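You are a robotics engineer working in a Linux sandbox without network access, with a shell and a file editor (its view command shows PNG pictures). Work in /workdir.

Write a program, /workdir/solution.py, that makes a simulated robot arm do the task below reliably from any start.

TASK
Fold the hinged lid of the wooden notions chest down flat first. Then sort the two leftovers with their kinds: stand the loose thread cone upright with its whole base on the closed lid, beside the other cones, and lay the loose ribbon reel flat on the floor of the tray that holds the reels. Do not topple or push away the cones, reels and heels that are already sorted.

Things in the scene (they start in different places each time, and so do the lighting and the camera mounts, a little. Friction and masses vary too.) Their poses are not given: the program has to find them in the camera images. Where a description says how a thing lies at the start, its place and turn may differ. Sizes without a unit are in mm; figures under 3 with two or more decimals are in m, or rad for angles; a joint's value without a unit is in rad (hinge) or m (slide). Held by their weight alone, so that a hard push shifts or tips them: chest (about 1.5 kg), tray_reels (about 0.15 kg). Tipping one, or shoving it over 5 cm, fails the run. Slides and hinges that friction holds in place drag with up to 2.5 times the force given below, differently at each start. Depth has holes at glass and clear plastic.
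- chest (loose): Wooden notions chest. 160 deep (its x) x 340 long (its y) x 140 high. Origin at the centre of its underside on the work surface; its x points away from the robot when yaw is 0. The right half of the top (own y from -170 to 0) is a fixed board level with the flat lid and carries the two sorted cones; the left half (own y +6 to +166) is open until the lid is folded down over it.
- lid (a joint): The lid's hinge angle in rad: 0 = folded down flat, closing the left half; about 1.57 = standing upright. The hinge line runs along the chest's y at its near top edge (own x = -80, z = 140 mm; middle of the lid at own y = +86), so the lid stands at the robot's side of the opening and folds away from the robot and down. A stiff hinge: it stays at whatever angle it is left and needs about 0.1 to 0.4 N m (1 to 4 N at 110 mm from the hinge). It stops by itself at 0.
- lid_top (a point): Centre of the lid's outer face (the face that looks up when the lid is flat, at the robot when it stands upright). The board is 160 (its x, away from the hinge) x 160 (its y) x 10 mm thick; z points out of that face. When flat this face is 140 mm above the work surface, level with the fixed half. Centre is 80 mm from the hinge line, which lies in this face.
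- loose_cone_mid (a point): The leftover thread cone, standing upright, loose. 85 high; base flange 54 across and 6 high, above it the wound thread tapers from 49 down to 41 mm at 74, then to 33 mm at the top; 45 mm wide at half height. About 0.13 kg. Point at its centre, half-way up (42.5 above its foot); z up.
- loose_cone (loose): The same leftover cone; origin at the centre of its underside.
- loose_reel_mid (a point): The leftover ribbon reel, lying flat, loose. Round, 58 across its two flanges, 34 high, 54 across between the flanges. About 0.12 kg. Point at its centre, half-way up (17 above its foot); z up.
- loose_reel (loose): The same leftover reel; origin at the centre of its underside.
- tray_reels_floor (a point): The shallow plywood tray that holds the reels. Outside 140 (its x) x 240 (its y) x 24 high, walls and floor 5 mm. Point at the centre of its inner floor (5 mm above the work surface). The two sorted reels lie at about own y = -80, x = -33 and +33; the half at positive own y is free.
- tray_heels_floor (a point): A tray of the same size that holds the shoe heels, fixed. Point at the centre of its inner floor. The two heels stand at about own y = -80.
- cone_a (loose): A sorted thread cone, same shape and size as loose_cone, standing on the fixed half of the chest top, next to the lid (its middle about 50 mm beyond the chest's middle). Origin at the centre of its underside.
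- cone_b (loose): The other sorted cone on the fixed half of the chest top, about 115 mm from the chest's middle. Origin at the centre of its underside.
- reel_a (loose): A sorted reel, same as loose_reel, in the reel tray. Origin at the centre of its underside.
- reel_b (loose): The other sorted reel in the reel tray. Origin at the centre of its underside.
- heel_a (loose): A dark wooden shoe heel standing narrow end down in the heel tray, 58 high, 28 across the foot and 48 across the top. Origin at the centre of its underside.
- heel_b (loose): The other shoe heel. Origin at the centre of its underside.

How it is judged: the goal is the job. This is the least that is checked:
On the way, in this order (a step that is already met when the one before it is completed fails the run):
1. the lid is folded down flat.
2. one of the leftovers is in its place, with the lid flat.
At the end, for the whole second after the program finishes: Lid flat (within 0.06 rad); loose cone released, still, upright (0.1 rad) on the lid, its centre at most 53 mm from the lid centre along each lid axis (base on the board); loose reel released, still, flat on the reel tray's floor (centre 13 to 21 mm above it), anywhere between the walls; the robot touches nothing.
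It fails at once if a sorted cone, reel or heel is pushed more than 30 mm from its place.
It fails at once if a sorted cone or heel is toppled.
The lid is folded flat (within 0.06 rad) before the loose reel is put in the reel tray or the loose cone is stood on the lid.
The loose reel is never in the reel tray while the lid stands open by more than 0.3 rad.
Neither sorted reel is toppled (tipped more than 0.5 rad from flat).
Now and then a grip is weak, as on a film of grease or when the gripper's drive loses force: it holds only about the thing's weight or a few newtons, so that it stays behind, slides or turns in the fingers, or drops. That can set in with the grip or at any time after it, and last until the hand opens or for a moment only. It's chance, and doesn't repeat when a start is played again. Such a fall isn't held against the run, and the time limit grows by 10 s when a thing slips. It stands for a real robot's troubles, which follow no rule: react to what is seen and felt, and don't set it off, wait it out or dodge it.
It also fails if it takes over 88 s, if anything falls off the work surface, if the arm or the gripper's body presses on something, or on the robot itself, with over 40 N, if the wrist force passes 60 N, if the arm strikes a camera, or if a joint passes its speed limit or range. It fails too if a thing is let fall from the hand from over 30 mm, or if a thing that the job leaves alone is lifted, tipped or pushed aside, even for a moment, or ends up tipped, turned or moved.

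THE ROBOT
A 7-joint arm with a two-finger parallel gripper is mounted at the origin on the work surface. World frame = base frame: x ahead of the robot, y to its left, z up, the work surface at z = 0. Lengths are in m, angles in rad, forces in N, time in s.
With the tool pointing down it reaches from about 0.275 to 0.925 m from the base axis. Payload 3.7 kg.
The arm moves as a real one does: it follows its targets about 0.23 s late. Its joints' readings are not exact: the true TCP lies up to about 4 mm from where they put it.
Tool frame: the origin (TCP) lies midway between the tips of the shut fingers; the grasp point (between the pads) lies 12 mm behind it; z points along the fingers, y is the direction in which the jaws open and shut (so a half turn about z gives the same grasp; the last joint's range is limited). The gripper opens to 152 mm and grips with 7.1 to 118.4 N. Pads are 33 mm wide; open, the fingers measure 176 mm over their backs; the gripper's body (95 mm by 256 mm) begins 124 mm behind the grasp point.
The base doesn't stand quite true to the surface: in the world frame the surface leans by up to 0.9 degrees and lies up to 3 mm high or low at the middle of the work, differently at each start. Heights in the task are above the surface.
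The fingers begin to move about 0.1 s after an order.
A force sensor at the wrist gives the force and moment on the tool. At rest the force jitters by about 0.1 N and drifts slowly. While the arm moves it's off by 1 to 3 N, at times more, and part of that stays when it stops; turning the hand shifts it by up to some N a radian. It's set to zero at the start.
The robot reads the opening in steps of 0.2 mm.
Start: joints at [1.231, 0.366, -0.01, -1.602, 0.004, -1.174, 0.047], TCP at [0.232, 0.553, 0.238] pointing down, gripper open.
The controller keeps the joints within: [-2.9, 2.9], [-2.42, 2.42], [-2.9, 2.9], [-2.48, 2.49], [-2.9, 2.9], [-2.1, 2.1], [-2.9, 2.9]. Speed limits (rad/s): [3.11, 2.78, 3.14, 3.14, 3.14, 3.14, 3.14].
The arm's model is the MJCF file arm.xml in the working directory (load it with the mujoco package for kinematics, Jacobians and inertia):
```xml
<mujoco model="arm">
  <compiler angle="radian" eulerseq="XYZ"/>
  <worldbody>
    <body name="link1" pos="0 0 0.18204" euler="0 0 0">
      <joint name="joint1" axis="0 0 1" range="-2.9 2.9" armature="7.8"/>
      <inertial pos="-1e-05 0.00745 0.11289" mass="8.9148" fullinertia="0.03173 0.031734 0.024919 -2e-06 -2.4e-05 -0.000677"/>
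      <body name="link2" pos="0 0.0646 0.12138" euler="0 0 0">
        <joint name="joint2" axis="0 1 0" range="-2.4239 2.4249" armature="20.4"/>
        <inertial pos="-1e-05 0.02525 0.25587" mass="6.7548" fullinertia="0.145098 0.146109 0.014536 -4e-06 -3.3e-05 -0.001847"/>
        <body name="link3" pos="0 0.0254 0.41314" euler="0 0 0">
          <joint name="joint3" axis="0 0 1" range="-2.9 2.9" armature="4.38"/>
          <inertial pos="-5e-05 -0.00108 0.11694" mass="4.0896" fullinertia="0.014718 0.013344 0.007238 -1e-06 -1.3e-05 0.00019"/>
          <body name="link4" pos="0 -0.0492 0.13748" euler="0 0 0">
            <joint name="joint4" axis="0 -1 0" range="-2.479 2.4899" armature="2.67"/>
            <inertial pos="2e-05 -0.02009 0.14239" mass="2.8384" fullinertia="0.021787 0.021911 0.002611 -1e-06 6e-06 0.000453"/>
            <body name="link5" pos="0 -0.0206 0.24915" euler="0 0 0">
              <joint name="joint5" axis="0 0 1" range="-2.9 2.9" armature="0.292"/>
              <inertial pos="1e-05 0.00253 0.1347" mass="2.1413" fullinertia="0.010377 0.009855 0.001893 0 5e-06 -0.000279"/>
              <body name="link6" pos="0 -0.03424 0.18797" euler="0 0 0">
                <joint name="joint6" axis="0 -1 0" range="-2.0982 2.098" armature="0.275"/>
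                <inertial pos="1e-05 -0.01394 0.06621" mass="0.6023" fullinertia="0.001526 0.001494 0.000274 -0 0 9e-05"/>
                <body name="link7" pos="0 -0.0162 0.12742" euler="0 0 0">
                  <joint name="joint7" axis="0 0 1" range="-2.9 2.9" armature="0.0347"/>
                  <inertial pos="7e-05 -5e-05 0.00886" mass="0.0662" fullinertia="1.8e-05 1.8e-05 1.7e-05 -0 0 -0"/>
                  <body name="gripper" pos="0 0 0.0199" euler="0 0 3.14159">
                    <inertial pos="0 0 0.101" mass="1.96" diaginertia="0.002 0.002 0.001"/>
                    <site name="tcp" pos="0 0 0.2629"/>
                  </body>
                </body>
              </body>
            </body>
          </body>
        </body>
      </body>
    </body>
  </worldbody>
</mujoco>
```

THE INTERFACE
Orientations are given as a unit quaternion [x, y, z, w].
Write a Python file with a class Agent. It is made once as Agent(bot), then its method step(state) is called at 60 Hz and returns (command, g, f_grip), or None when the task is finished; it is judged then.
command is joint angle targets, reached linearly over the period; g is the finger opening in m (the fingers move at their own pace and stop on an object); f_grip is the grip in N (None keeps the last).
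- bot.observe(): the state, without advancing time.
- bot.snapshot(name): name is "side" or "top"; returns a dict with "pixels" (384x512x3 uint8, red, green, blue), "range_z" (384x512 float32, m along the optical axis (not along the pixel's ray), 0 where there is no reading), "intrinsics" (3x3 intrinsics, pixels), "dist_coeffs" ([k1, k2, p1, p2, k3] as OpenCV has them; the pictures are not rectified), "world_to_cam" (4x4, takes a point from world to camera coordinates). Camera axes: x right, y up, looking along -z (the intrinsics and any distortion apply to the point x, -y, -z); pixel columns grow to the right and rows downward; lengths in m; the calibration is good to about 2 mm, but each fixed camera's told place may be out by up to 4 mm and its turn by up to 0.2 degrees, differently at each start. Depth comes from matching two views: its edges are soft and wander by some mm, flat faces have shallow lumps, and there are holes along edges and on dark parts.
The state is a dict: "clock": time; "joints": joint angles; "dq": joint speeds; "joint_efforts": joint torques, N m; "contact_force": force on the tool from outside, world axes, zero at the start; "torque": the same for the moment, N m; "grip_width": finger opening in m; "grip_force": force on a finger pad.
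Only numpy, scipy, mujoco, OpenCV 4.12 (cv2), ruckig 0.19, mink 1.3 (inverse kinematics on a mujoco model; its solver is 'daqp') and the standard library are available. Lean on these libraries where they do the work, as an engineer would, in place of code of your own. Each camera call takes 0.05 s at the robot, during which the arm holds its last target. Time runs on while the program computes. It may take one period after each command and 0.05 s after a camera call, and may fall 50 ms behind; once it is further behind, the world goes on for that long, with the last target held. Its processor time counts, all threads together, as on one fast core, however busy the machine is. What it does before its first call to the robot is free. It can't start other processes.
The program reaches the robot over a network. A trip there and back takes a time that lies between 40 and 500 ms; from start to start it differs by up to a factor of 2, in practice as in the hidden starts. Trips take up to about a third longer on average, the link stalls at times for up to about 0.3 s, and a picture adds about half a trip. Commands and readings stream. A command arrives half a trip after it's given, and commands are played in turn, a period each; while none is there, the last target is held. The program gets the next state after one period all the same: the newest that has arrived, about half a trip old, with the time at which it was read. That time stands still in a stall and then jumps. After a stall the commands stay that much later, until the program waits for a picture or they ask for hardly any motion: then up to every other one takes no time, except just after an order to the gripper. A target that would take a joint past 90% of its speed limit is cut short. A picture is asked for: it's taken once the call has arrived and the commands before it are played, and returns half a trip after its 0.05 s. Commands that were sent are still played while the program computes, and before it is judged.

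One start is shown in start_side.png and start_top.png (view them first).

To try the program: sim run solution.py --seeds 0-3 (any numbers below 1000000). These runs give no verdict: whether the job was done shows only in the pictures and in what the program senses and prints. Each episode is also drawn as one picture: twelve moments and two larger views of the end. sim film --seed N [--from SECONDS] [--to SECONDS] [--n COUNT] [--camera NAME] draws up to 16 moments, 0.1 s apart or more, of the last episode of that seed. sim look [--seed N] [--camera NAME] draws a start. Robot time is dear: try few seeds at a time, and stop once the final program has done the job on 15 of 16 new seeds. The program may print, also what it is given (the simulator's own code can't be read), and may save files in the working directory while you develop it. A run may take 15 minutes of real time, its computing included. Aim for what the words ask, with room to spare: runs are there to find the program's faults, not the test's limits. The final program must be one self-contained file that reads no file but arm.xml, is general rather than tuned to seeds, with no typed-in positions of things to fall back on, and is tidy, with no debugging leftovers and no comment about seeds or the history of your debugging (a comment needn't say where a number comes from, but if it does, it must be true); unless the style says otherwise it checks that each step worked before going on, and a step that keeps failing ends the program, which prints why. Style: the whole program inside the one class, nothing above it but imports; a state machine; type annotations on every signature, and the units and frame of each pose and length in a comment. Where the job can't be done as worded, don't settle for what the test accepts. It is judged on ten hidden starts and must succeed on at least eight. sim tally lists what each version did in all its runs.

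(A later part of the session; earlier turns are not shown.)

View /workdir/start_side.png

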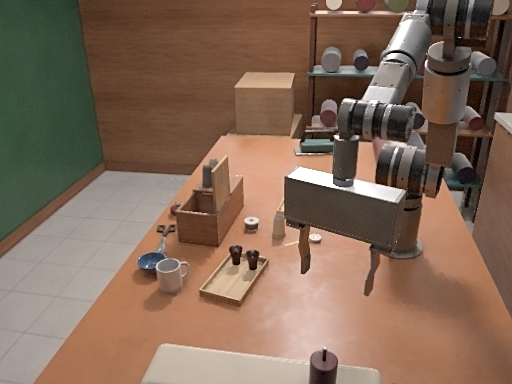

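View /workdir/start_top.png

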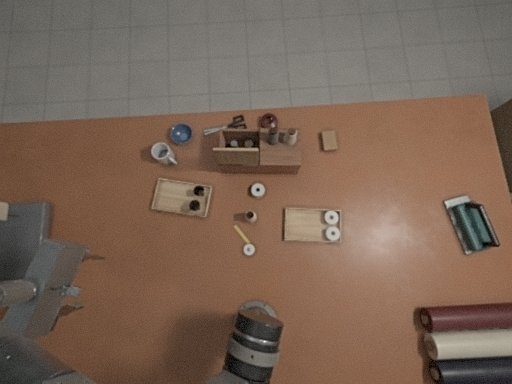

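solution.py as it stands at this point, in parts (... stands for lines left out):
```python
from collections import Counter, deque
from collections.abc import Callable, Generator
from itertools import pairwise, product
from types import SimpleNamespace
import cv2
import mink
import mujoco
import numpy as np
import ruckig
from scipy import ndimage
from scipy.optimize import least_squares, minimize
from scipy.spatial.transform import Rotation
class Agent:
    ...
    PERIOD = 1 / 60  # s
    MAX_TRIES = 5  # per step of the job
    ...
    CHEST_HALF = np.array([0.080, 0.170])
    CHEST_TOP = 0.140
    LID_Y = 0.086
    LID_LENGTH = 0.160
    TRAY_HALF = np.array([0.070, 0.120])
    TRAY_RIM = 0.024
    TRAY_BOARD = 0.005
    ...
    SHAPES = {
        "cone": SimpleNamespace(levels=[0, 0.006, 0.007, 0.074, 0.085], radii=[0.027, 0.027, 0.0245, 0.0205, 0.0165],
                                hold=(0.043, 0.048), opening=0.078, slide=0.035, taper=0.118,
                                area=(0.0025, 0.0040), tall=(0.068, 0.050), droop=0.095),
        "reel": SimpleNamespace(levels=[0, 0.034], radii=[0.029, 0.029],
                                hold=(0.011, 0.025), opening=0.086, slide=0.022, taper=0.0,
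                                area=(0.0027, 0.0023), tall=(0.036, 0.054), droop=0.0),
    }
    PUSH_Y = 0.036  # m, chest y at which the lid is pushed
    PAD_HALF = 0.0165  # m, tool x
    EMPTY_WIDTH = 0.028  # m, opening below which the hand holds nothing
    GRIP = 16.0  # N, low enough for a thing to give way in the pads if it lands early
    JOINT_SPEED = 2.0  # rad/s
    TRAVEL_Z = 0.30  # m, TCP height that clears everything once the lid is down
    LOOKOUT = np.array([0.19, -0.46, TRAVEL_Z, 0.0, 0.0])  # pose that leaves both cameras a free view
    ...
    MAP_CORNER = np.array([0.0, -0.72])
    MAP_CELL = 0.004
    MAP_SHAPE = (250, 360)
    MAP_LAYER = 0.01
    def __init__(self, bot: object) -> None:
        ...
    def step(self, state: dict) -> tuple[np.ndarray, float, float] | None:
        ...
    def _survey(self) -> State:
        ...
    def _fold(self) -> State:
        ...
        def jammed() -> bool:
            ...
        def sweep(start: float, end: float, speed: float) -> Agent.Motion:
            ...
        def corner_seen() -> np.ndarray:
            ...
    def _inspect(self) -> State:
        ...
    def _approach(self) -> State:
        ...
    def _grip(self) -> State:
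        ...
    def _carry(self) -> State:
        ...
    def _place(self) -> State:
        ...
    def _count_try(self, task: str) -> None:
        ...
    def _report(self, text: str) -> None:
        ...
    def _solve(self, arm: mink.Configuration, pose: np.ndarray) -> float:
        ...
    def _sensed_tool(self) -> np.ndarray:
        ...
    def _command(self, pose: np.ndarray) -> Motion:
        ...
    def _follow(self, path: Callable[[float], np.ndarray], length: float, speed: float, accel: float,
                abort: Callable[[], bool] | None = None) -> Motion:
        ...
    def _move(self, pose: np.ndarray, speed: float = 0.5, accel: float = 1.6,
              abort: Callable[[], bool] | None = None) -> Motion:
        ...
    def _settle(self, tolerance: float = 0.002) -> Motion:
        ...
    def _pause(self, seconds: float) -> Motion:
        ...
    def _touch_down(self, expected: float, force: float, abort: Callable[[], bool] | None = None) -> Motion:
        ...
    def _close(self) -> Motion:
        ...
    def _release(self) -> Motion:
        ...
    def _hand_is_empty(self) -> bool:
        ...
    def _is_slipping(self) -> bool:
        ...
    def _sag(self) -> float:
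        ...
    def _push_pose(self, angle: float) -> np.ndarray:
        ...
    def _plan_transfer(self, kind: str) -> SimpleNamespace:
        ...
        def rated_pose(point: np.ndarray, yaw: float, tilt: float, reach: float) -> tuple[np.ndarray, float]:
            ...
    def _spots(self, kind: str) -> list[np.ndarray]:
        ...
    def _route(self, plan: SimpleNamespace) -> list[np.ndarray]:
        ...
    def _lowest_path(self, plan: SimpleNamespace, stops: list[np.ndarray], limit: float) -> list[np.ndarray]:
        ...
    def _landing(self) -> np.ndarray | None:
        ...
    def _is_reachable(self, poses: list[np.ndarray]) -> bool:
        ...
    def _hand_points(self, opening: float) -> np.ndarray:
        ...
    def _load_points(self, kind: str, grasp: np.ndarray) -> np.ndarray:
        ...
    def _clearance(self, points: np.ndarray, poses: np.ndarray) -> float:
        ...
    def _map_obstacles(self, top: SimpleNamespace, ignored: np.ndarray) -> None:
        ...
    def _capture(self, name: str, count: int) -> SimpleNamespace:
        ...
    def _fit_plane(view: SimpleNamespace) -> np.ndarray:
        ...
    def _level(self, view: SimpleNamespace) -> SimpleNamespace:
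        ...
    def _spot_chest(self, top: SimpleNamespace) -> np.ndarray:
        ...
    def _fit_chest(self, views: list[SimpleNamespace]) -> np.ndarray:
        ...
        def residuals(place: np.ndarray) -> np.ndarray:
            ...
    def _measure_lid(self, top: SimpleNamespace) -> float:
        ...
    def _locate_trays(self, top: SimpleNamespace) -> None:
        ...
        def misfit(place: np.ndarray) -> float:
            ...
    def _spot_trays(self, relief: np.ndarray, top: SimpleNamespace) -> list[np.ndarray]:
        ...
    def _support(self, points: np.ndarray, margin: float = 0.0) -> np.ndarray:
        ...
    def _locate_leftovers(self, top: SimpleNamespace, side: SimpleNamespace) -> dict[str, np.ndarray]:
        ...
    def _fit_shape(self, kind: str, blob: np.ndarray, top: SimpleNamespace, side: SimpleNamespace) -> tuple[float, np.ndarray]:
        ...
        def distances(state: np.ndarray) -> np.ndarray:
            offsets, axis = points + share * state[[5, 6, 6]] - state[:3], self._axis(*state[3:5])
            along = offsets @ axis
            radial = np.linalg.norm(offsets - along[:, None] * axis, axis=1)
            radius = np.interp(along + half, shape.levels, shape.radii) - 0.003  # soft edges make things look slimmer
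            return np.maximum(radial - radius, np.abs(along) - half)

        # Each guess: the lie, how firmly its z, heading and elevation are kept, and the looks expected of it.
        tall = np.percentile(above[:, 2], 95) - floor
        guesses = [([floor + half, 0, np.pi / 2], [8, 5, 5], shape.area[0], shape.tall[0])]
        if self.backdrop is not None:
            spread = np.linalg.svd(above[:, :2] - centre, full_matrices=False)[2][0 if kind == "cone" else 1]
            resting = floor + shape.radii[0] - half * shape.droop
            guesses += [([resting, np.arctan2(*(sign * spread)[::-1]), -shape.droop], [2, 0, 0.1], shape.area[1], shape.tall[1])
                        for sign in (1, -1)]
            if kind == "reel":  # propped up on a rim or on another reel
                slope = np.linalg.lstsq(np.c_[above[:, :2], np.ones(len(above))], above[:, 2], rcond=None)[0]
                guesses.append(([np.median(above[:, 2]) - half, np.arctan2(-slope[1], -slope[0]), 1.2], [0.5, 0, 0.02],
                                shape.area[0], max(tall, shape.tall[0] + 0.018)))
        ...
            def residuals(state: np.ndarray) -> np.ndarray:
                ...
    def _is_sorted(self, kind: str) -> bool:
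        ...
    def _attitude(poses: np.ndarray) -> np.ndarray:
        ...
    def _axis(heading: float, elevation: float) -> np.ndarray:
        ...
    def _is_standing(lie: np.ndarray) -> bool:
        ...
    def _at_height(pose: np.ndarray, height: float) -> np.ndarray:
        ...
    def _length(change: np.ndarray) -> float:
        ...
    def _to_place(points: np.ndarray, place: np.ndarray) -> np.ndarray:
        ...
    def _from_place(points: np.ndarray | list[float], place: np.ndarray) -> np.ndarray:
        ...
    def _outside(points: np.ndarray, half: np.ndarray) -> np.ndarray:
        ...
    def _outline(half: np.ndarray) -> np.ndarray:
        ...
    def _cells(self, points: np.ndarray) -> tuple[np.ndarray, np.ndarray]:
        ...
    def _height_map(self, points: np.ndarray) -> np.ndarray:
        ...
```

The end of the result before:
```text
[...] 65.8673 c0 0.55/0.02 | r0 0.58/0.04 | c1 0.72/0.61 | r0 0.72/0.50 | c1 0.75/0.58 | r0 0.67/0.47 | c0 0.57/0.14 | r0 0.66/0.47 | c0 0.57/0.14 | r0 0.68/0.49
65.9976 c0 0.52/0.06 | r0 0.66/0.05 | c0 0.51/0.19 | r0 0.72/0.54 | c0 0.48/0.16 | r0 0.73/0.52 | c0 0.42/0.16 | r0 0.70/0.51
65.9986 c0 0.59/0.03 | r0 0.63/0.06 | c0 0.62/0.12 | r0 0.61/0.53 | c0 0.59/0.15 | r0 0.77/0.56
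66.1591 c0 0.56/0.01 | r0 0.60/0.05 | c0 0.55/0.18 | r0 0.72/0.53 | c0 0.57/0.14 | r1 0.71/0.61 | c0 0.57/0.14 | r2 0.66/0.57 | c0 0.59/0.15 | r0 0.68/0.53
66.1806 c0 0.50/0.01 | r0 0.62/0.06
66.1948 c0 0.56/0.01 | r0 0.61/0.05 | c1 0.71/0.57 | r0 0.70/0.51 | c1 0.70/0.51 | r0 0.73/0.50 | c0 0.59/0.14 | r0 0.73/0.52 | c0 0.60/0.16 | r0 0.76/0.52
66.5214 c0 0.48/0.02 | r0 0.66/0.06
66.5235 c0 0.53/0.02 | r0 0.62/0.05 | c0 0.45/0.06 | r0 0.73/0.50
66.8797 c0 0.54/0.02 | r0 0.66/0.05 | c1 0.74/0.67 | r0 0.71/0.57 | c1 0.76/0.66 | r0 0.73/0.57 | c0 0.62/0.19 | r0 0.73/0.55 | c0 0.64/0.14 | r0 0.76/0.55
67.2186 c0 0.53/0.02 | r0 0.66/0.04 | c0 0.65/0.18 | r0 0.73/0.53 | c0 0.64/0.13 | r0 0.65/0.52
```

```bash
cd /workdir; sed -i 's/shape.tall\[0\] + 0.018/shape.tall[0] + 0.022/' solution.py; sed -n 1,420p solution.py
```

```bash
cd /workdir; sed -n '420,$p' solution.py; awk 'length>125' solution.py | wc -l
```

```text
from collections import Counter, deque
from collections.abc import Callable, Generator
from itertools import pairwise, product
from types import SimpleNamespace

import cv2
import mink
import mujoco
import numpy as np
import ruckig
from scipy import ndimage
from scipy.optimize import least_squares, minimize
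from scipy.spatial.transform import Rotation


class Agent:
    """Folds the chest's lid, then puts the loose cone on the lid and the loose reel in its tray.

    States: survey -> fold -> inspect -> approach -> grip -> carry -> place -> inspect -> ... -> done.
    Every step is checked in `inspect`, which also finds a dropped thing again, toppled or not.
    Each state is a generator that yields once per control period and returns the next state.

    Units are m, rad, s and N. Unless a comment says otherwise, positions are in the table
    frame: the world frame, tilted and raised so that the work surface is z = 0.
      pose:  [x, y, z, yaw, tilt] of the TCP. At zero angles the tool points down with its jaws
             along y; tilt turns it about the jaw axis and leans the wrist towards the yaw.
      place: [x, y, yaw] of the chest's or a tray's own frame.
      lie:   [x, y, z, heading, elevation] of a cone's or reel's centre and foot-to-top axis.
    """

    Motion = Generator[None, None, bool]
    State = Generator[None, None, str]

    PERIOD = 1 / 60  # s
    MAX_TRIES = 5  # per step of the job

    # Sizes from the task, m, in each thing's own frame.
    CHEST_HALF = np.array([0.080, 0.170])
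    CHEST_TOP = 0.140
    LID_Y = 0.086
    LID_LENGTH = 0.160
    TRAY_HALF = np.array([0.070, 0.120])
    TRAY_RIM = 0.024
    TRAY_BOARD = 0.005
    # levels, radii (m): outline along the axis, from the foot
    # hold (m): level gripped, standing and toppled; opening (m): of the jaws around it
    # slide (m): how far it can sink before it drops; taper: jaw travel per m that it sinks
    # area (m^2), tall (m): as the top camera sees it, standing and toppled
    # droop (rad): of its axis when it lies on its side
    SHAPES = {
        "cone": SimpleNamespace(levels=[0, 0.006, 0.007, 0.074, 0.085], radii=[0.027, 0.027, 0.0245, 0.0205, 0.0165],
                                hold=(0.043, 0.048), opening=0.078, slide=0.035, taper=0.118,
                                area=(0.0025, 0.0040), tall=(0.068, 0.050), droop=0.095),
        "reel": SimpleNamespace(levels=[0, 0.034], radii=[0.029, 0.029],
                                hold=(0.011, 0.025), opening=0.086, slide=0.022, taper=0.0,
                                area=(0.0027, 0.0023), tall=(0.036, 0.054), droop=0.0),
    }

    PUSH_Y = 0.036  # m, chest y at which the lid is pushed
    PAD_HALF = 0.0165  # m, tool x
    EMPTY_WIDTH = 0.028  # m, opening below which the hand holds nothing
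    GRIP = 16.0  # N, low enough for a thing to give way in the pads if it lands early
    JOINT_SPEED = 2.0  # rad/s
    TRAVEL_Z = 0.30  # m, TCP height that clears everything once the lid is down
    LOOKOUT = np.array([0.19, -0.46, TRAVEL_Z, 0.0, 0.0])  # pose that leaves both cameras a free view

    # Height map of the work area: corner and cell size (m), cells along x and y, layer spacing (m).
    MAP_CORNER = np.array([0.0, -0.72])
    MAP_CELL = 0.004
    MAP_SHAPE = (250, 360)
    MAP_LAYER = 0.01

    def __init__(self, bot: object) -> None:
        self.bot = bot
        model = mujoco.MjModel.from_xml_path("arm.xml")
        self.arm = mink.Configuration(model)  # follows the commands
        self.scratch = mink.Configuration(model)
        self.tool_task = mink.FrameTask("tcp", "site", position_cost=1.0, orientation_cost=0.5)
        self.elbow_task = mink.PostureTask(model, cost=[0, 0, 0.02, 0, 0, 0, 0])
        self.elbow_task.set_target(np.zeros(model.nq))
        self.limits = [mink.ConfigurationLimit(model, min_distance_from_limits=0.05)]

        self.sensed = bot.observe()
        self.joints = np.array(self.sensed["joints"])  # rad, commanded
        self.opening = float(self.sensed["grip_width"])  # m, commanded
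        self.arm.update(self.joints)
        self.pose = np.zeros(5)  # commanded pose
        self.surface = np.eye(4)  # table frame to world frame

        self.rays: dict[str, np.ndarray] = {}  # per pixel, camera frame, at unit depth
        self.chest = np.zeros(3)  # place
        self.lid_angle = 0.0  # rad
        self.lean = 0.38  # rad, of the fingers over the upright lid
        self.trays: list[np.ndarray] = []  # places, the reel tray first
        self.backdrop: np.ndarray | None = None  # m, heights in the top picture without the leftovers
        self.lies: dict[str, np.ndarray] = {}
        self.gaps = np.zeros(0)  # m, per layer and map cell: level distance to the nearest obstacle
        self.plan = SimpleNamespace()
        self.tries: Counter[str] = Counter()

        self.states = {"survey": self._survey, "fold": self._fold, "inspect": self._inspect,
                       "approach": self._approach, "grip": self._grip, "carry": self._carry, "place": self._place}
        self.routine: Agent.State | None = self._survey()

    def step(self, state: dict) -> tuple[np.ndarray, float, float] | None:
        """Advances the state machine by one period; returns joints (rad), opening (m), grip (N)."""
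        self.sensed = state
        while self.routine is not None:
            try:
                next(self.routine)
                return self.joints, self.opening, self.GRIP
            except StopIteration as finished:
                self.routine = None if finished.value == "done" else self.states[finished.value]()
            except RuntimeError as reason:
                self._report(f"giving up: {reason}")
                self.routine = None
        return None

    # ------------------------------------------------------------------ states

    def _survey(self) -> State:
        """Finds the work surface, the chest and the lid's angle from the start pose."""
        views = [self._capture(name, 1) for name in ("top", "side")]
        slope_x, slope_y, offset = np.mean([self._fit_plane(view) for view in views], axis=0)
        self.surface[:3, :3] = Rotation.from_rotvec([slope_y, -slope_x, 0]).as_matrix()
        middle = 0.55 * slope_x  # m, rise out to the middle of the work, where the surface is within 3 mm
        self.surface[2, 3] = np.clip(offset + middle, -0.003, 0.003) - middle
        tool = self._sensed_tool()
        self.pose = np.r_[tool[:3, 3], np.arctan2(tool[0, 1], -tool[1, 1]), 0]

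        top, side = (self._level(view) for view in views)
        self.chest = self._spot_chest(top)
        self.chest = self._fit_chest([top, side])
        self.lid_angle = self._measure_lid(top)
        yield
        return "fold"

    def _fold(self) -> State:
        """Pushes the lid over and presses it onto its stop, checking early that the chest stays put."""
        self._count_try("fold the lid")
        angles = [self.lid_angle + 0.22, max(self.lid_angle - 0.13, 0.10), 0.10]  # rad: start, check, end

        def jammed() -> bool:
            return bool(np.linalg.norm(self.sensed["contact_force"]) > 35)

        def sweep(start: float, end: float, speed: float) -> Agent.Motion:
            return self._follow(lambda share: self._push_pose(start + share * (end - start)),
                                self.LID_LENGTH * (start - end), speed, 0.4, jammed)

        def corner_seen() -> np.ndarray:
            """The chest's corner (x, y in m) at the lid's end, from the side camera."""
            return self._from_place(self.CHEST_HALF * [-1, 1], self._fit_chest([self._level(self._capture("side", 1))]))

        self.opening = 0.004
        back = -0.03 * np.r_[self._axis(self.chest[2], 0), 0, 0]
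        yield from self._move(self._at_height(self._push_pose(angles[0]) + back, self.TRAVEL_Z))
        yield from self._move(self._push_pose(angles[0]), speed=0.25)
        yield from self._settle()
        corner, free = corner_seen(), self.sensed["contact_force"][2]
        going = yield from sweep(angles[0], angles[1], 0.045)
        yield from self._settle()
        if np.linalg.norm(corner_seen() - corner) > 0.010:
            self._report("the chest slid instead of the lid turning, leaning on it harder")
            self.lean = min(self.lean + 0.12, 0.50)
            going = False
        if not (going and (yield from sweep(angles[1], angles[2], 0.07))):
            yield from self._move(self.pose + back + [0, 0, 0.03, 0, 0], speed=0.15)
            return "inspect"

        yield from self._settle()
        if (yield from self._touch_down(self.CHEST_TOP, free + 11)):  # more than the hinge can resist
            # The flat lid's height is known, so touching it corrects the cameras' surface height.
            error = self.pose[2] - self.CHEST_TOP
            if abs(error) < 0.009:
                self.surface[2, 3] += error
                self.pose[2] -= error
        return "inspect"

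    def _inspect(self) -> State:
        """Looks at the scene with the arm out of the way and chooses what to do next."""
        yield from self._move(self._at_height(self.pose, self.TRAVEL_Z))
        yield from self._move(self.LOOKOUT, speed=0.65)
        yield from self._settle(0.02)
        top, side = self._level(self._capture("top", 2)), self._level(self._capture("side", 1))
        self.chest = self._fit_chest([top, side])
        if self.backdrop is None:
            self.lid_angle = self._measure_lid(top)
            if self.lid_angle > 0.035:
                return "fold"

        self._locate_trays(top)
        before = dict(self.lies)
        pixels = self._locate_leftovers(top, side)
        missing = [kind for kind in self.SHAPES if kind not in pixels]
        if missing:
            self._count_try(f"find the loose {missing[0]}")
            return "inspect"
        pending = [kind for kind in self.SHAPES if not self._is_sorted(kind)]
        if not pending:
            self._report("the lid is flat, the cone stands on it and the reel lies in its tray")
            return "done"
        kind = pending[0]
        if not self._is_standing(self.lies[kind]) and np.linalg.norm(self.lies[kind][:2] - before[kind][:2]) > 0.005:
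            self._count_try(f"see the toppled {kind} at rest")
            yield from self._pause(0.5)
            return "inspect"
        self._count_try(f"sort the {kind}")
        self._map_obstacles(top, pixels[kind])
        self.plan = self._plan_transfer(kind)
        return "approach"

    def _approach(self) -> State:
        """Comes down with the open jaws around the thing."""
        plan = self.plan
        self.opening = plan.shape.opening
        yield from self._move(self._at_height(plan.grasp, self.TRAVEL_Z), speed=0.65)
        yield from self._move(plan.grasp + [0, 0, plan.above, 0, 0])
        yield from self._settle(0.006)
        free = self.sensed["contact_force"][2]
        if (yield from self._move(plan.grasp, 0.08, 0.5, lambda: self.sensed["contact_force"][2] > free + 8)):
            return "grip"
        self._report(f"the hand met something on its way to the {plan.kind}")
        return "inspect"

    def _grip(self) -> State:
        """Shuts the jaws and checks that they hold something of the right size."""
        plan = self.plan
        yield from self._settle()
        closed = yield from self._close()
        plan.width = self.sensed["grip_width"]
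        if closed and plan.width < plan.shape.opening - 0.012:
            return "carry"
        self._report(f"no grip on the {plan.kind}")
        yield from self._release()
        return "inspect"

    def _carry(self) -> State:
        """Takes the thing along its route; if it slips, sets it down on the way for a new grip."""
        plan = self.plan
        for pose in plan.route:
            if (yield from self._move(pose, 0.35, 1.0, self._is_slipping)):
                continue
            if self._length(self.pose - plan.grasp) < 0.004:
                self._report(f"the grip on the {plan.kind} is weak, gripping again")
                self._count_try(f"sort the {plan.kind}")
                yield from self._release()
                yield from self._move(plan.grasp, speed=0.05)
                return "grip"
            landing = self._landing()
            if landing is not None and not self._hand_is_empty():
                self._report(f"the {plan.kind} is slipping, setting it down")
                plan.drop = landing
                break
            if not (yield from self._move(pose, 0.2, 0.5, self._hand_is_empty)):
                self._report(f"the {plan.kind} slipped out of the hand")
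                return "inspect"
        return "place"

    def _place(self) -> State:
        """Lowers the thing until it is felt to stand, then lets go."""
        plan = self.plan
        above = self._at_height(plan.drop, min(self.pose[2], plan.drop[2] + self._sag() + 0.007))
        if (yield from self._move(above, 0.25, 0.8, self._hand_is_empty)):
            yield from self._settle()
        if not (yield from self._touch_down(plan.drop[2], self.sensed["contact_force"][2] + 3, self._hand_is_empty)):
            self._report(f"the {plan.kind} was not felt to land")
        if not self._hand_is_empty():
            yield from self._release()
        yield from self._move(self.pose + [0, 0, plan.above, 0, 0], speed=0.2)
        return "inspect"

    def _count_try(self, task: str) -> None:
        self.tries[task] += 1
        if self.tries[task] > self.MAX_TRIES:
            raise RuntimeError(f"failed to {task} in {self.MAX_TRIES} tries")

    def _report(self, text: str) -> None:
        print(f"{self.sensed['clock']:5.1f} s: {text}")

    # ------------------------------------------------------------------ arm and hand

    def _solve(self, arm: mink.Configuration, pose: np.ndarray) -> float:
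        """Moves the arm model to a nearby pose; returns the error that is left (m and rad)."""
        target = np.eye(4)
        target[:3, :3], target[:3, 3] = self._attitude(pose), pose[:3]
        self.tool_task.set_target(mink.SE3.from_matrix(self.surface @ target))
        for _ in range(2):
            change = mink.solve_ik(arm, [self.tool_task, self.elbow_task], 1.0, "daqp", 1e-4, limits=self.limits)
            arm.integrate_inplace(change, 1.0)
        return float(np.linalg.norm(self.tool_task.compute_error(arm)))

    def _sensed_tool(self) -> np.ndarray:
        """Tool frame to table frame (4x4, m) from the joint readings."""
        self.scratch.update(np.array(self.sensed["joints"]))
        return np.linalg.solve(self.surface, self.scratch.get_transform_frame_to_world("tcp", "site").as_matrix())

    def _command(self, pose: np.ndarray) -> Motion:
        """Sends one nearby pose, over more than one period if a joint would be too fast."""
        self.pose = np.array(pose, dtype=float)
        if self._solve(self.arm, self.pose) > 0.02:
            raise RuntimeError(f"the arm cannot reach {self.pose.round(3)}")
        periods = int(np.abs(self.arm.q - self.joints).max() / (self.JOINT_SPEED * self.PERIOD)) + 1
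        for joints in np.linspace(self.joints, self.arm.q, periods + 1)[1:]:
            self.joints = joints
            yield
        return True

    def _follow(self, path: Callable[[float], np.ndarray], length: float, speed: float, accel: float,
                abort: Callable[[], bool] | None = None) -> Motion:
        """Runs through the poses path(0..1), `length` m long; brakes and returns False on abort."""
        if length < 1e-4:
            return True
        timer, goal, now = ruckig.Ruckig(1, self.PERIOD), ruckig.InputParameter(1), ruckig.OutputParameter(1)
        goal.target_position = [length]
        goal.max_velocity, goal.max_acceleration, goal.max_jerk = [speed], [accel], [8 * accel]
        aborted, result = False, ruckig.Result.Working
        while result == ruckig.Result.Working:
            if not aborted and abort is not None and abort():
                aborted, goal.control_interface = True, ruckig.ControlInterface.Velocity
            result = timer.update(goal, now)
            now.pass_to_input(goal)
            yield from self._command(path(min(now.new_position[0] / length, 1.0)))
        return not aborted

    def _move(self, pose: np.ndarray, speed: float = 0.5, accel: float = 1.6,
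              abort: Callable[[], bool] | None = None) -> Motion:
        """Straight move to a pose; speed in m/s, accel in m/s^2."""
        start, change = self.pose, pose - self.pose
        return (yield from self._follow(lambda share: start + share * change, self._length(change), speed, accel, abort))

    def _settle(self, tolerance: float = 0.002) -> Motion:
        """Waits until the TCP is within `tolerance` (m) of the commanded pose."""
        deadline = self.sensed["clock"] + 1.5
        while np.linalg.norm(self._sensed_tool()[:3, 3] - self.pose[:3]) > tolerance:
            if self.sensed["clock"] > deadline:
                return False
            yield
        return True

    def _pause(self, seconds: float) -> Motion:
        for _ in range(round(seconds / self.PERIOD)):
            yield
        return True

    def _touch_down(self, expected: float, force: float, abort: Callable[[], bool] | None = None) -> Motion:
        """Sinks until the tool is pushed up with `force` (N), which should be near z = `expected` (m)."""
        lowest = expected - 0.010
        deadline = self.sensed["clock"] + 10
        while self.sensed["clock"] < deadline and not (abort is not None and abort()):
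            height = self._sensed_tool()[2, 3]
            if self.sensed["contact_force"][2] > force:
                yield from self._command(self._at_height(self.pose, height + 0.0005))
                return True
            if height < lowest + 0.001:
                break
            speed = 0.008 if height > expected + 0.006 else 0.0045  # m/s
            # The command stays close to the readings, which bounds the force when the link stalls.
            goal = max(self.pose[2] - speed * self.PERIOD, height - 0.42 * speed, lowest)
            yield from self._command(self._at_height(self.pose, min(goal, self.pose[2])))
        return False

    def _close(self) -> Motion:
        """Shuts the jaws gently and waits until they have stopped on something."""
        widths: deque[tuple[float, float]] = deque(maxlen=12)  # (s, m)
        deadline = self.sensed["clock"] + 4
        while self.sensed["clock"] < deadline:
            self.opening = max(self.opening - 0.06 * self.PERIOD, 0.0)
            clock, width = self.sensed["clock"], self.sensed["grip_width"]
            if not widths or clock > widths[-1][0]:
                widths.append((clock, width))
            if self.sensed["grip_force"] > 0.5 and len(widths) == widths.maxlen and widths[0][1] - width < 0.0005:
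                self.opening = 0.0
                return True
            if width < self.EMPTY_WIDTH:
                break
            yield
        return False

    def _release(self) -> Motion:
        """Lets the last commands arrive, then opens the jaws and waits until they are open."""
        yield from self._pause(0.2)
        self.opening = self.plan.shape.opening
        deadline = self.sensed["clock"] + 2
        while self.sensed["grip_width"] < self.opening - 0.003:
            if self.sensed["clock"] > deadline:
                raise RuntimeError("the gripper does not open")
            yield
        return True

    def _hand_is_empty(self) -> bool:
        return self.sensed["grip_width"] < self.EMPTY_WIDTH

    def _is_slipping(self) -> bool:
        """Whether the pads have lost their force or the jaws have closed further since the grip."""
        return self.sensed["grip_force"] < 0.7 * self.GRIP or self.sensed["grip_width"] < self.plan.width - 0.001

    def _sag(self) -> float:
        """How far (m) the held thing may hang below where it was gripped; a taper tells, if upright."""
        plan = self.plan
        if plan.shape.taper and plan.drop[4] == 0 and not self._is_slipping():
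            return max(plan.width - self.sensed["grip_width"], 0.0) / plan.shape.taper
        return plan.shape.slide

    # ------------------------------------------------------------------ planning

    def _push_pose(self, angle: float) -> np.ndarray:
        """The pose at which the shut fingers hold the lid at `angle` (rad).

        A stiff hinge takes more force than the chest's own friction can bear. So the fingers lean
        over the lid's top edge and slide down it as they push, which presses the chest onto the
        table, and they stay near the chest's middle, where the push hardly turns it.
        """
        tilt = (self.lean - max(self.lid_angle - np.pi / 2, 0)) * np.clip((angle - 0.6) / 0.5, 0, 1)
        overlap = np.interp(self.lid_angle - angle, [-0.22, 0, 0.4, 1.1], [0.012, 0.017, 0.033, 0.045])  # m past the edge
        slope = max(tilt, np.pi / 2 - angle)  # rad from upright of the finger or the lid, whichever is slid along
        ahead, up = (self.LID_LENGTH * np.array([np.cos(angle), np.sin(angle)])
                     - overlap * np.array([np.sin(slope), np.cos(slope)])
                     - self.PAD_HALF * np.array([np.cos(tilt), -np.sin(tilt)]))  # m, TCP from the hinge
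        return np.r_[self._from_place([ahead - self.CHEST_HALF[0], self.PUSH_Y], self.chest),
                     self.CHEST_TOP + up, self.chest[2], tilt]
```

```text
                     self.CHEST_TOP + up, self.chest[2], tilt]

    def _plan_transfer(self, kind: str) -> SimpleNamespace:
        """Chooses the roomiest grasp and set-down that the arm can reach, and a route between them."""
        shape, lie = self.SHAPES[kind], self.lies[kind]
        hand = self._hand_points(shape.opening)
        standing = lie[4] > 1.35
        level = shape.hold[0 if standing else 1]
        held = lie[:3] + (level - shape.levels[-1] / 2) * self._axis(*lie[3:])

        def rated_pose(point: np.ndarray, yaw: float, tilt: float, reach: float) -> tuple[np.ndarray, float]:
            """The pose with the fingertips `reach` (m) past a point, and the room (m) around the hand."""
            pose = np.r_[point, yaw, tilt]
            pose[:3] += reach * self._attitude(pose)[:, 2]
            return pose, min(self._clearance(hand, pose[None]), 0.030)

        # Each way to grip: yaw and tilt at the grasp, tilt at the set-down (rad), reach (m).
        if standing:
            ways = [(yaw, 0.0, 0.0, reach) for yaw, reach in product(np.radians(np.arange(-90, 91, 10)), (0.0, -0.010))]
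        else:
            # Gripped across its axis, a toppled thing is stood up by tilting the hand about the jaw axis.
            ways = [(lie[3] + turn * np.pi, (-1) ** turn * tilt, (-1) ** turn * (tilt - np.pi / 2 + lie[4]), reach)
                    for turn, tilt, reach in product(range(-2, 3), np.radians([0, 15, 30, 45, 60]), (0.008, 0.0))
                    if abs(lie[3] + turn * np.pi) < 2.8]

        options = []
        drops: dict[tuple[float, float], list[tuple[np.ndarray, float]]] = {}
        for yaw, tilt, end_tilt, reach in ways:
            grasp, room = rated_pose(held, yaw, tilt, reach)
            if room < 0.004:
                continue
            if (end_tilt, reach) not in drops:
                drops[end_tilt, reach] = [rated_pose(spot + [0, 0, level], end_yaw, end_tilt, reach) for spot, end_yaw
                                          in product(self._spots(kind), np.radians(np.arange(-150, 151, 15)))]
            for drop, end_room in drops[end_tilt, reach]:
                effort = abs(yaw) + abs(drop[3] - yaw) + 3 * (tilt ** 2 + end_tilt ** 2)
                if end_room >= 0.004:
                    options.append((min(room, end_room) + 0.3 * (room + end_room) + 2 * reach - 0.002 * effort, grasp, drop))

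        reachable: dict[bytes, bool] = {}
        for _, grasp, drop in sorted(options, key=lambda option: -option[0]):
            approach, leave = ([self.LOOKOUT, self._at_height(pose, self.TRAVEL_Z), pose] for pose in (grasp, drop))
            for poses in (approach, leave):
                if poses[-1].tobytes() not in reachable:
                    reachable[poses[-1].tobytes()] = self._is_reachable(poses)
            if not (reachable[grasp.tobytes()] and reachable[drop.tobytes()]):
                continue
            plan = SimpleNamespace(kind=kind, shape=shape, grasp=grasp, drop=drop, hand=hand,
                                   load=self._load_points(kind, grasp), width=shape.opening,
                                   above=shape.levels[-1] - level + 0.025 if standing else 0.06)
            plan.route = self._route(plan)
            if self._is_reachable(approach + plan.route + leave[::-1]):
                return plan
        raise RuntimeError(f"no clear and reachable way to move the {kind}")

    def _spots(self, kind: str) -> list[np.ndarray]:
        """Where the thing's foot may be set down (x, y, z in m)."""
        if kind == "cone":
            return [np.r_[self._from_place([0, self.LID_Y - 0.010], self.chest), self.CHEST_TOP]]
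        return [np.r_[self._from_place([0, along], self.trays[0]), self.TRAY_BOARD] for along in (0.035, 0.055)]

    def _route(self, plan: SimpleNamespace) -> list[np.ndarray]:
        """Poses from above the grasp to above the set-down: around things rather than over them."""
        start, goal, last_leg = plan.grasp, plan.drop, []
        if plan.kind == "cone" and self._support(start) < self.CHEST_TOP:
            # Climbing in front of the lid keeps the cone away from the sorted ones.
            goal = np.r_[self._from_place([-0.16, self.LID_Y], self.chest), start[2], plan.drop[3:]]
            last_leg = self._lowest_path(plan, [goal, plan.drop], np.inf)
        route = self._lowest_path(plan, [start, goal], np.inf)
        across = np.r_[self._axis(np.arctan2(*(goal - start)[1::-1]) + np.pi / 2, 0), 0, 0]
        for aside, share in product((0.07, -0.07, 0.13, -0.13), (0.5, 1.0, 0.0)):
            detour = start + share * (goal - start) + aside * across
            if np.hypot(*detour[:2]) > 0.32:
                route = self._lowest_path(plan, [start, detour, goal], route[0][2] - 0.015) or route
        return route + last_leg

    def _lowest_path(self, plan: SimpleNamespace, stops: list[np.ndarray], limit: float) -> list[np.ndarray]:
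        """The stops raised to the lowest height that clears everything; none if that is over `limit` (m)."""
        path = np.vstack([np.linspace(start, end, int(self._length(end - start) / 0.02) + 2) for start, end in pairwise(stops)])
        for height in np.arange(path[:, 2].max() + plan.shape.slide + 0.005, self.TRAVEL_Z + 0.06, 0.01):
            if height > limit:
                return []
            path[:, 2] = height
            room = self._clearance(plan.hand, path[[0, -1]])
            if (self._clearance(plan.load, path - [0, 0, plan.shape.slide, 0, 0]) >= 0.015
                    and self._clearance(plan.hand, path) >= np.clip(room - 0.004, 0.008, 0.020)):
                break
        return [self._at_height(stop, path[0, 2]) for stop in stops]

    def _landing(self) -> np.ndarray | None:
        """The pose that sets the held thing down straight below, if there is room down there."""
        plan = self.plan
        if np.allclose(self.pose[:2], plan.grasp[:2], atol=0.002):
            return self._at_height(self.pose, plan.grasp[2])
        floor = float(self._support(self.pose))
        landing = self._at_height(self.pose, floor - (plan.load @ self._attitude(self.pose).T)[:, 2].min())
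        room = self._clearance(np.vstack([plan.hand, plan.load]), landing[None] + [0, 0, 0.003, 0, 0])
        return landing if floor < self.CHEST_TOP and room > 0.012 else None

    def _is_reachable(self, poses: list[np.ndarray]) -> bool:
        """Whether straight moves through the poses stay clear of joint limits and singularities."""
        self.scratch.update(self.arm.q)
        for start, end in pairwise(poses):
            for pose in np.linspace(start, end, int(self._length(end - start) / 0.03) + 2)[1:]:
                before = self.scratch.q
                error = self._solve(self.scratch, pose)
                joints = self.scratch.q
                if error > 0.003 or np.abs(joints - before).max() > 0.35 or abs(joints[2]) > 0.3 or abs(joints[5]) > 1.9:
                    return False
        return True

    def _hand_points(self, opening: float) -> np.ndarray:
        """Points (m, tool frame) on the fingers, the gripper's body and the wrist."""
        fingers = [(x, side * (opening / 2 + out), -back)
                   for back in np.arange(0, 0.13, 0.015) for out in (0, 0.012 if back < 0.04 else 0.022)
                   for x, side in product((-self.PAD_HALF, 0, self.PAD_HALF), (-1, 1))]
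        body = product(np.linspace(-0.048, 0.048, 5), np.linspace(-0.128, 0.128, 11), (-0.120, -0.19, -0.265))
        wrist = product((-0.06, 0.06), (-0.06, 0, 0.06), np.arange(-0.48, -0.27, 0.04))
        return np.array([*fingers, *body, *wrist])

    def _load_points(self, kind: str, grasp: np.ndarray) -> np.ndarray:
        """Points (m, tool frame) on both ends of the thing once it is gripped."""
        shape, lie = self.SHAPES[kind], self.lies[kind]
        rims = [shape.radii[end] * self._axis(angle, 0) + [0, 0, shape.levels[end] - shape.levels[-1] / 2]
                for angle, end in product(np.radians(np.arange(0, 360, 30)), (0, -1))]
        points = Rotation.from_euler("ZY", [lie[3], np.pi / 2 - lie[4]]).apply(rims) + lie[:3]
        return (points - grasp[:3]) @ self._attitude(grasp)

    def _clearance(self, points: np.ndarray, poses: np.ndarray) -> float:
        """Least level distance (m) from points in the tool frame to anything that reaches their height."""
        moved = (points @ self._attitude(poses).transpose(0, 2, 1) + poses[:, None, :3]).reshape(-1, 3)
        if moved[:, 2].min() < 0.002:
            return 0.0
        layer = np.minimum(moved[:, 2] / self.MAP_LAYER, len(self.gaps) - 1).astype(int)
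        return float(self.gaps[(layer, *self._cells(moved))].min())

    def _map_obstacles(self, top: SimpleNamespace, ignored: np.ndarray) -> None:
        """Fills `gaps` from the top view, leaving out the pixels of the thing to be moved."""
        raised = top.valid & ~ignored & (ndimage.median_filter(top.rise, 3) > 0.009)
        points = top.points[raised]
        points[:, 2] += np.where(top.rise[raised] > 0.045, 0.020, 0.005)  # slim tops read too low
        heights = self._height_map(points)
        cells = self.MAP_CORNER + self.MAP_CELL * np.moveaxis(np.indices(self.MAP_SHAPE), 0, -1)
        for tray in self.trays:
            edge = self._outside(self._to_place(cells, tray), self.TRAY_HALF)
            heights[(edge < 0) & (heights < self.TRAY_RIM)] = 0
            heights[(edge < 0) & (edge > -self.TRAY_BOARD) & (heights < self.TRAY_RIM)] = self.TRAY_RIM
        chest = self._outside(self._to_place(cells, self.chest), self.CHEST_HALF) < 0
        heights[chest & (heights < self.CHEST_TOP)] = self.CHEST_TOP - 0.001
        heights[np.linalg.norm(cells, axis=-1) < 0.14] = np.inf  # the robot's own column
        self.gaps = self.MAP_CELL * np.array([cv2.distanceTransform(np.uint8(heights <= level), cv2.DIST_L2, 5)
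                                              for level in np.arange(0, 0.305, self.MAP_LAYER)])

    # ------------------------------------------------------------------ vision

    def _capture(self, name: str, count: int) -> SimpleNamespace:
        """Averages pictures into a colour and a point (m, world frame) per pixel."""
        shots = [self.bot.snapshot(name) for _ in range(count)]
        shot = shots[0]
        intrinsics = np.array(shot["intrinsics"], dtype=float)
        if name not in self.rays:
            pixels = np.dstack(np.indices(shot["range_z"].shape, dtype=float)[::-1])
            flat = cv2.undistortPoints(pixels.reshape(-1, 1, 2), intrinsics, np.array(shot["dist_coeffs"], dtype=float))
            self.rays[name] = np.dstack([flat.reshape(pixels.shape), np.ones(pixels.shape[:2])]) * [1, -1, -1]
        depths = np.array([each["range_z"] for each in shots])
        readings = (depths > 0).sum(axis=0)
        depth = depths.sum(axis=0) / np.maximum(readings, 1)
        camera = np.linalg.inv(shot["world_to_cam"])
        return SimpleNamespace(points=(self.rays[name] * depth[..., None]) @ camera[:3, :3].T + camera[:3, 3],
                               valid=readings > 0, colour=shot["pixels"], area=(depth / intrinsics[0, 0]) ** 2)

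    @staticmethod
    def _fit_plane(view: SimpleNamespace) -> np.ndarray:
        """The work surface as z = a x + b y + c (m) in the frame of the view's points."""
        points = view.points[::2, ::2][view.valid[::2, ::2]]
        points = points[(np.abs(points - [0.5, 0, 0]) < [0.3, 0.55, 0.03]).all(axis=1)]
        basis, kept = np.c_[points[:, :2], np.ones(len(points))], np.ones(len(points), dtype=bool)
        for band in (0.015, 0.008, 0.005, 0.004, 0.004):
            plane = np.linalg.lstsq(basis[kept], points[kept, 2], rcond=None)[0]
            kept = np.abs(points[:, 2] - basis @ plane) < band
        return plane

    def _level(self, view: SimpleNamespace) -> SimpleNamespace:
        """Takes a view to the table frame, crops it to the work area and masks the arm."""
        view.points = (view.points - self.surface[:3, 3]) @ self.surface[:3, :3]
        plane = self._fit_plane(view)
        view.points[..., 2] -= view.points[..., :2] @ plane[:2] + plane[2]
        x, y, z = np.moveaxis(view.points, -1, 0)
        arm = view.valid & ((z > 0.34) | ((z > 0.2) & (np.hypot(x - self.pose[0], y - self.pose[1]) < 0.16)))
        view.valid &= cv2.dilate(np.uint8(arm), np.ones((9, 9), np.uint8)) == 0
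        view.valid &= (np.hypot(x, y) > 0.22) & (x > 0.12) & (x < 0.98) & (np.abs(y) < 0.70) & (z > -0.02)
        return view

    def _spot_chest(self, top: SimpleNamespace) -> np.ndarray:
        """Rough place of the chest: the rectangle around the largest patch at its height."""
        height = top.points[..., 2]
        labels, _ = ndimage.label(top.valid & (height > self.CHEST_TOP - 0.03))
        flat = (labels > 0) & (np.abs(height - self.CHEST_TOP) < 0.010)
        if flat.sum() < 300:
            raise RuntimeError("the chest is not in view")
        outline = top.points[flat & (labels == np.bincount(labels[flat]).argmax())][:, :2]
        centre, size, degrees = cv2.minAreaRect(outline.astype(np.float32))
        yaw = np.radians(degrees) + (np.pi / 2 if size[0] > size[1] else 0)
        return np.r_[centre, (yaw + np.pi / 2) % np.pi - np.pi / 2]

    def _fit_chest(self, views: list[SimpleNamespace]) -> np.ndarray:
        """The chest's place, refined on the two walls that face the cameras."""
        points = np.vstack([view.points[view.valid & (view.points[..., 2] > 0.02)] for view in views])
        own = self._to_place(points, self.chest)
        facing = (own[:, 0] < 0.025 - self.CHEST_HALF[0]) | (own[:, 1] > self.CHEST_HALF[1] - 0.015)
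        walls = points[facing & (self._outside(own, self.CHEST_HALF) < 0.02) & (points[:, 2] < self.CHEST_TOP - 0.02)]

        def residuals(place: np.ndarray) -> np.ndarray:
            return np.r_[self._outside(self._to_place(walls, place), self.CHEST_HALF), (place - self.chest) * [0.3, 0.3, 0.03]]

        return least_squares(residuals, self.chest, loss="cauchy", f_scale=0.003).x

    def _measure_lid(self, top: SimpleNamespace) -> float:
        """The lid's angle (rad)."""
        points = top.points[top.valid]
        own = self._to_place(points, self.chest)
        ahead, up = own[:, 0] + self.CHEST_HALF[0], points[:, 2] - self.CHEST_TOP  # m from the hinge
        lid = (np.abs(own[:, 1] - self.LID_Y) < 0.055) & (np.abs(np.hypot(ahead, up) - 0.11) < 0.03) & (up > -0.01)
        if lid.sum() < 20:
            raise RuntimeError("the lid is not in view")
        return float(np.median(np.arctan2(up[lid], ahead[lid])))

    def _locate_trays(self, top: SimpleNamespace) -> None:
        """Finds or follows both trays by their rims; gives the view each pixel's rise over its support."""
        relief = self._height_map(top.points[top.valid])
        relief = ndimage.gaussian_filter(np.where(relief > 0.05, 0, np.minimum(relief, 0.014)), 0.8)
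        if not self.trays:
            self.trays = self._spot_trays(relief, top)
        rim, beyond = self._outline(self.TRAY_HALF - self.TRAY_BOARD / 2), self._outline(self.TRAY_HALF + 0.014)

        def misfit(place: np.ndarray) -> float:
            on, off = (ndimage.map_coordinates(relief, ((self._from_place(line, place) - self.MAP_CORNER) / self.MAP_CELL).T, order=1)
                       for line in (rim, beyond))
            return 0.5 * off.mean() - on.mean()

        steps = np.vstack([np.zeros(3), np.diag([0.004, 0.004, 0.03])])
        self.trays = [minimize(misfit, tray, method="Nelder-Mead", options={"initial_simplex": tray + steps, "xatol": 5e-4}).x
                      for tray in self.trays]
        top.rise = np.zeros(top.valid.shape)
        top.rise[top.valid] = top.points[top.valid, 2] - self._support(top.points[top.valid], 0.012)

    def _spot_trays(self, relief: np.ndarray, top: SimpleNamespace) -> list[np.ndarray]:
        """Rough places of the reel tray, its free half at positive y, and of the heel tray."""
        offsets = self.MAP_CELL * (np.moveaxis(np.indices((81, 81)), 0, -1) - 40)
        yaws, matches = np.radians(np.arange(-90, 90, 4)), []
        for yaw in yaws:
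            edge = self._outside(self._to_place(offsets, np.array([0, 0, yaw])), self.TRAY_HALF)
            rim, beyond = np.abs(edge + 0.002) < 0.004, np.abs(edge - 0.016) < 0.004
            matches.append(cv2.filter2D(relief.astype(np.float32), -1, np.float32(rim / rim.sum() - beyond / beyond.sum())))
        matches = np.array(matches)
        points, colours = top.points[top.valid], top.colour[top.valid]
        found = []
        for _ in range(2):
            turn, row, column = np.unravel_index(matches.argmax(), matches.shape)
            if matches[turn, row, column] < 0.003:
                raise RuntimeError("the trays are not in view")
            matches[:, max(row - 30, 0):row + 30, max(column - 30, 0):column + 30] = 0
            tray = np.r_[self.MAP_CORNER + self.MAP_CELL * np.array([row, column]), yaws[turn]]
            own = self._to_place(points, tray)
            contents = (self._outside(own, self.TRAY_HALF) < 0) & (points[:, 2] > self.TRAY_RIM + 0.004)
            tray[2] += np.pi if own[contents, 1].sum() > 0 else 0
            found.append((colours[contents].sum(), tray))  # the reels are broad and pale, the heels dark
        return [tray for _, tray in sorted(found, key=lambda entry: -float(entry[0]))]

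    def _support(self, points: np.ndarray, margin: float = 0.0) -> np.ndarray:
        """Height (m) of the table, tray floor or chest top (widened by `margin`, m) at the points."""
        height = np.zeros(points.shape[:-1])
        for tray in self.trays:
            height = np.where(self._outside(self._to_place(points, tray), self.TRAY_HALF) < margin / 2, self.TRAY_BOARD, height)
        return np.where(self._outside(self._to_place(points, self.chest), self.CHEST_HALF) < margin, self.CHEST_TOP, height)

    def _locate_leftovers(self, top: SimpleNamespace, side: SimpleNamespace) -> dict[str, np.ndarray]:
        """Updates `lies`; returns the pixels in the top view of each leftover that is found.

        At first they are sought among all that stands on the bare table, later among what differs
        from that first picture, which tells them from the sorted ones wherever they are.
        """
        height = np.where(top.valid, top.points[..., 2], 0)
        raised = top.rise > 0.016
        if self.backdrop is None:
            raised[raised] = self._support(top.points[raised], 0.012) == 0
        else:
            raised &= height > self.backdrop + 0.012
        # Edges of other things leave slivers; a standing cone is hollow and shows as a broken ring.
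        raised |= ndimage.binary_dilation(raised) & ~top.valid
        raised = ndimage.binary_closing(raised, cv2.getStructuringElement(cv2.MORPH_ELLIPSE, (5, 5)))
        raised = ndimage.binary_opening(ndimage.binary_fill_holes(raised), np.ones((3, 3)))

        pixels = {}
        for kind in ("reel", "cone"):
            outlines, _ = cv2.findContours(np.uint8(raised), cv2.RETR_EXTERNAL, cv2.CHAIN_APPROX_SIMPLE)
            blobs = [cv2.fillConvexPoly(np.zeros(raised.shape, np.uint8), cv2.convexHull(outline), 1) > 0 for outline in outlines]
            if kind == "reel" and kind in self.lies:  # a fallen cone may have joined the reel's blob
                blobs.append(raised & (np.linalg.norm(top.points[..., :2] - self.lies[kind][:2], axis=-1) < 0.033))
            fits = [(*self._fit_shape(kind, blob, top, side), blob) for blob in blobs]
            score, lie, blob = max(fits, key=lambda fit: fit[0], default=(0.0, None, None))
            if score > 0.15:
                self.lies[kind], pixels[kind] = lie, ndimage.binary_dilation(blob, iterations=4)
                raised &= ~ndimage.binary_dilation(blob)
        if self.backdrop is None and len(pixels) == len(self.SHAPES):
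            self.backdrop = np.where(pixels["cone"] | pixels["reel"], 0, ndimage.maximum_filter(height, 3))
        return pixels

    def _fit_shape(self, kind: str, blob: np.ndarray, top: SimpleNamespace, side: SimpleNamespace) -> tuple[float, np.ndarray]:
        """Fits the shape, standing and toppled, to a blob; returns the best score (0..1) and lie."""
        shape, best = self.SHAPES[kind], (0.0, np.zeros(5))
        above = top.points[blob & top.valid & (top.rise > 0.016)]
        area = blob.sum() * np.median(top.area[blob & top.valid]) if len(above) > 30 else 0
        if not 0.5 * min(shape.area) < area < 1.7 * max(shape.area):
            return best
        centre = top.points[blob & top.valid][:, :2].mean(axis=0)
        floor = float(self._support(centre))
        beside = side.points[side.valid & (side.points[..., 2] > floor + 0.010)]
        beside = beside[(np.abs(beside[:, :2] - centre) < 0.06).all(axis=1) & (beside[:, 2] < floor + 0.1)]
        beside = beside[np.linalg.norm(beside[:, None, :2] - above[::3, :2], axis=-1).min(axis=1) < 0.015]
        points = np.vstack([above, beside])
        # The cameras disagree by a few mm, which the fit shares out between them.
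        share = np.r_[np.full(len(above), -0.5), np.full(len(beside), 0.5)][:, None] * [1, 1, 0]
        half = shape.levels[-1] / 2

        def distances(state: np.ndarray) -> np.ndarray:
            offsets, axis = points + share * state[[5, 6, 6]] - state[:3], self._axis(*state[3:5])
            along = offsets @ axis
            radial = np.linalg.norm(offsets - along[:, None] * axis, axis=1)
            radius = np.interp(along + half, shape.levels, shape.radii) - 0.003  # soft edges make things look slimmer
            return np.maximum(radial - radius, np.abs(along) - half)

        # Each guess: the lie, how firmly its z, heading and elevation are kept, and the looks expected of it.
        tall = np.percentile(above[:, 2], 95) - floor
        guesses = [([floor + half, 0, np.pi / 2], [8, 5, 5], shape.area[0], shape.tall[0])]
        if self.backdrop is not None:
            spread = np.linalg.svd(above[:, :2] - centre, full_matrices=False)[2][0 if kind == "cone" else 1]
            resting = floor + shape.radii[0] - half * shape.droop
            guesses += [([resting, np.arctan2(*(sign * spread)[::-1]), -shape.droop], [2, 0, 0.1], shape.area[1], shape.tall[1])
                        for sign in (1, -1)]
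            if kind == "reel":  # propped up on a rim or on another reel
                slope = np.linalg.lstsq(np.c_[above[:, :2], np.ones(len(above))], above[:, 2], rcond=None)[0]
                guesses.append(([np.median(above[:, 2]) - half, np.arctan2(-slope[1], -slope[0]), 1.2], [0.5, 0, 0.02],
                                shape.area[0], max(tall, shape.tall[0] + 0.022)))
        for index, (guess, firmness, expected_area, expected_tall) in enumerate(guesses):
            start, stiffness = np.r_[centre, guess, 0, 0], np.r_[0, 0, firmness, 1, 1]

            def residuals(state: np.ndarray) -> np.ndarray:
                return np.r_[0.004 * np.tanh(distances(state) / 0.004), stiffness * (state - start)]

            state = least_squares(residuals, start, x_scale=[1, 1, 1, 20, 20, 1, 1], max_nfev=20, ftol=1e-3).x
            score = np.exp(-(distances(state) / 0.004) ** 2).mean()
            score *= np.exp(-2 * np.log(area / expected_area) ** 2 - ((tall - expected_tall) / 0.03) ** 2)
            if index == 0:
                state[2:5] = guess
            if kind == "reel" and self.backdrop is None:  # its white flange tells it from other things of its size
                colour = np.median(top.colour[blob], axis=0)
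                score *= (colour.min() / max(colour.max(), 1)) ** 2
            best = max(best, (float(score), state[:5]), key=lambda fit: fit[0])
        return best

    def _is_sorted(self, kind: str) -> bool:
        """Whether the thing stands well inside its place."""
        lie = self.lies[kind]
        if kind == "cone":
            inside = self._outside(self._to_place(lie, self.chest) - [0, self.LID_Y], np.full(2, 0.044)) < 0
        else:
            room = self.TRAY_HALF - self.TRAY_BOARD - self.SHAPES[kind].radii[0]
            inside = self._outside(self._to_place(lie, self.trays[0]), room) < 0.004
        return bool(inside) and self._is_standing(lie)

    # ------------------------------------------------------------------ geometry

    @staticmethod
    def _attitude(poses: np.ndarray) -> np.ndarray:
        """Tool axes as columns, for one pose or a stack of them."""
        return Rotation.from_euler("ZY", poses[..., 3:5]).as_matrix() * [1, -1, -1]

    @staticmethod
    def _axis(heading: float, elevation: float) -> np.ndarray:
        return np.array([np.cos(heading) * np.cos(elevation), np.sin(heading) * np.cos(elevation), np.sin(elevation)])

    @staticmethod
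    def _is_standing(lie: np.ndarray) -> bool:
        """Whether the lie came from the guess that the thing stands square on its support."""
        return bool(lie[4] == np.pi / 2)

    @staticmethod
    def _at_height(pose: np.ndarray, height: float) -> np.ndarray:
        return np.r_[pose[:2], height, pose[3:]]

    @staticmethod
    def _length(change: np.ndarray) -> float:
        """Size (m) of a change of pose, its angles weighed by lever arms."""
        return float(np.linalg.norm(change * [1, 1, 1, 0.25, 0.4]))

    @staticmethod
    def _to_place(points: np.ndarray, place: np.ndarray) -> np.ndarray:
        """x, y (m) from the table frame to a place's own frame."""
        cos, sin = np.cos(place[2]), np.sin(place[2])
        return (points[..., :2] - place[:2]) @ np.array([[cos, -sin], [sin, cos]])

    @staticmethod
    def _from_place(points: np.ndarray | list[float], place: np.ndarray) -> np.ndarray:
        """x, y (m) from a place's own frame to the table frame."""
        cos, sin = np.cos(place[2]), np.sin(place[2])
        return np.asarray(points) @ np.array([[cos, sin], [-sin, cos]]) + place[:2]

    @staticmethod
    def _outside(points: np.ndarray, half: np.ndarray) -> np.ndarray:
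        """How far (m) points lie outside a centred rectangle; negative inside."""
        return np.maximum(np.abs(points[..., 0]) - half[0], np.abs(points[..., 1]) - half[1])

    @staticmethod
    def _outline(half: np.ndarray) -> np.ndarray:
        """Points (m) along a centred rectangle."""
        corners = half * np.array([[1, 1], [-1, 1], [-1, -1], [1, -1], [1, 1]])
        return np.vstack([np.linspace(start, end, 40) for start, end in pairwise(corners)])

    def _cells(self, points: np.ndarray) -> tuple[np.ndarray, np.ndarray]:
        index = np.rint((points[:, :2] - self.MAP_CORNER) / self.MAP_CELL).astype(int)
        return tuple(np.clip(index, 0, np.array(self.MAP_SHAPE) - 1).T)

    def _height_map(self, points: np.ndarray) -> np.ndarray:
        """The highest z (m) over each map cell, with the gaps between pixels closed."""
        heights = np.zeros(self.MAP_SHAPE)
        np.maximum.at(heights, self._cells(points), points[:, 2])
        return ndimage.grey_closing(heights, 2)
8
```

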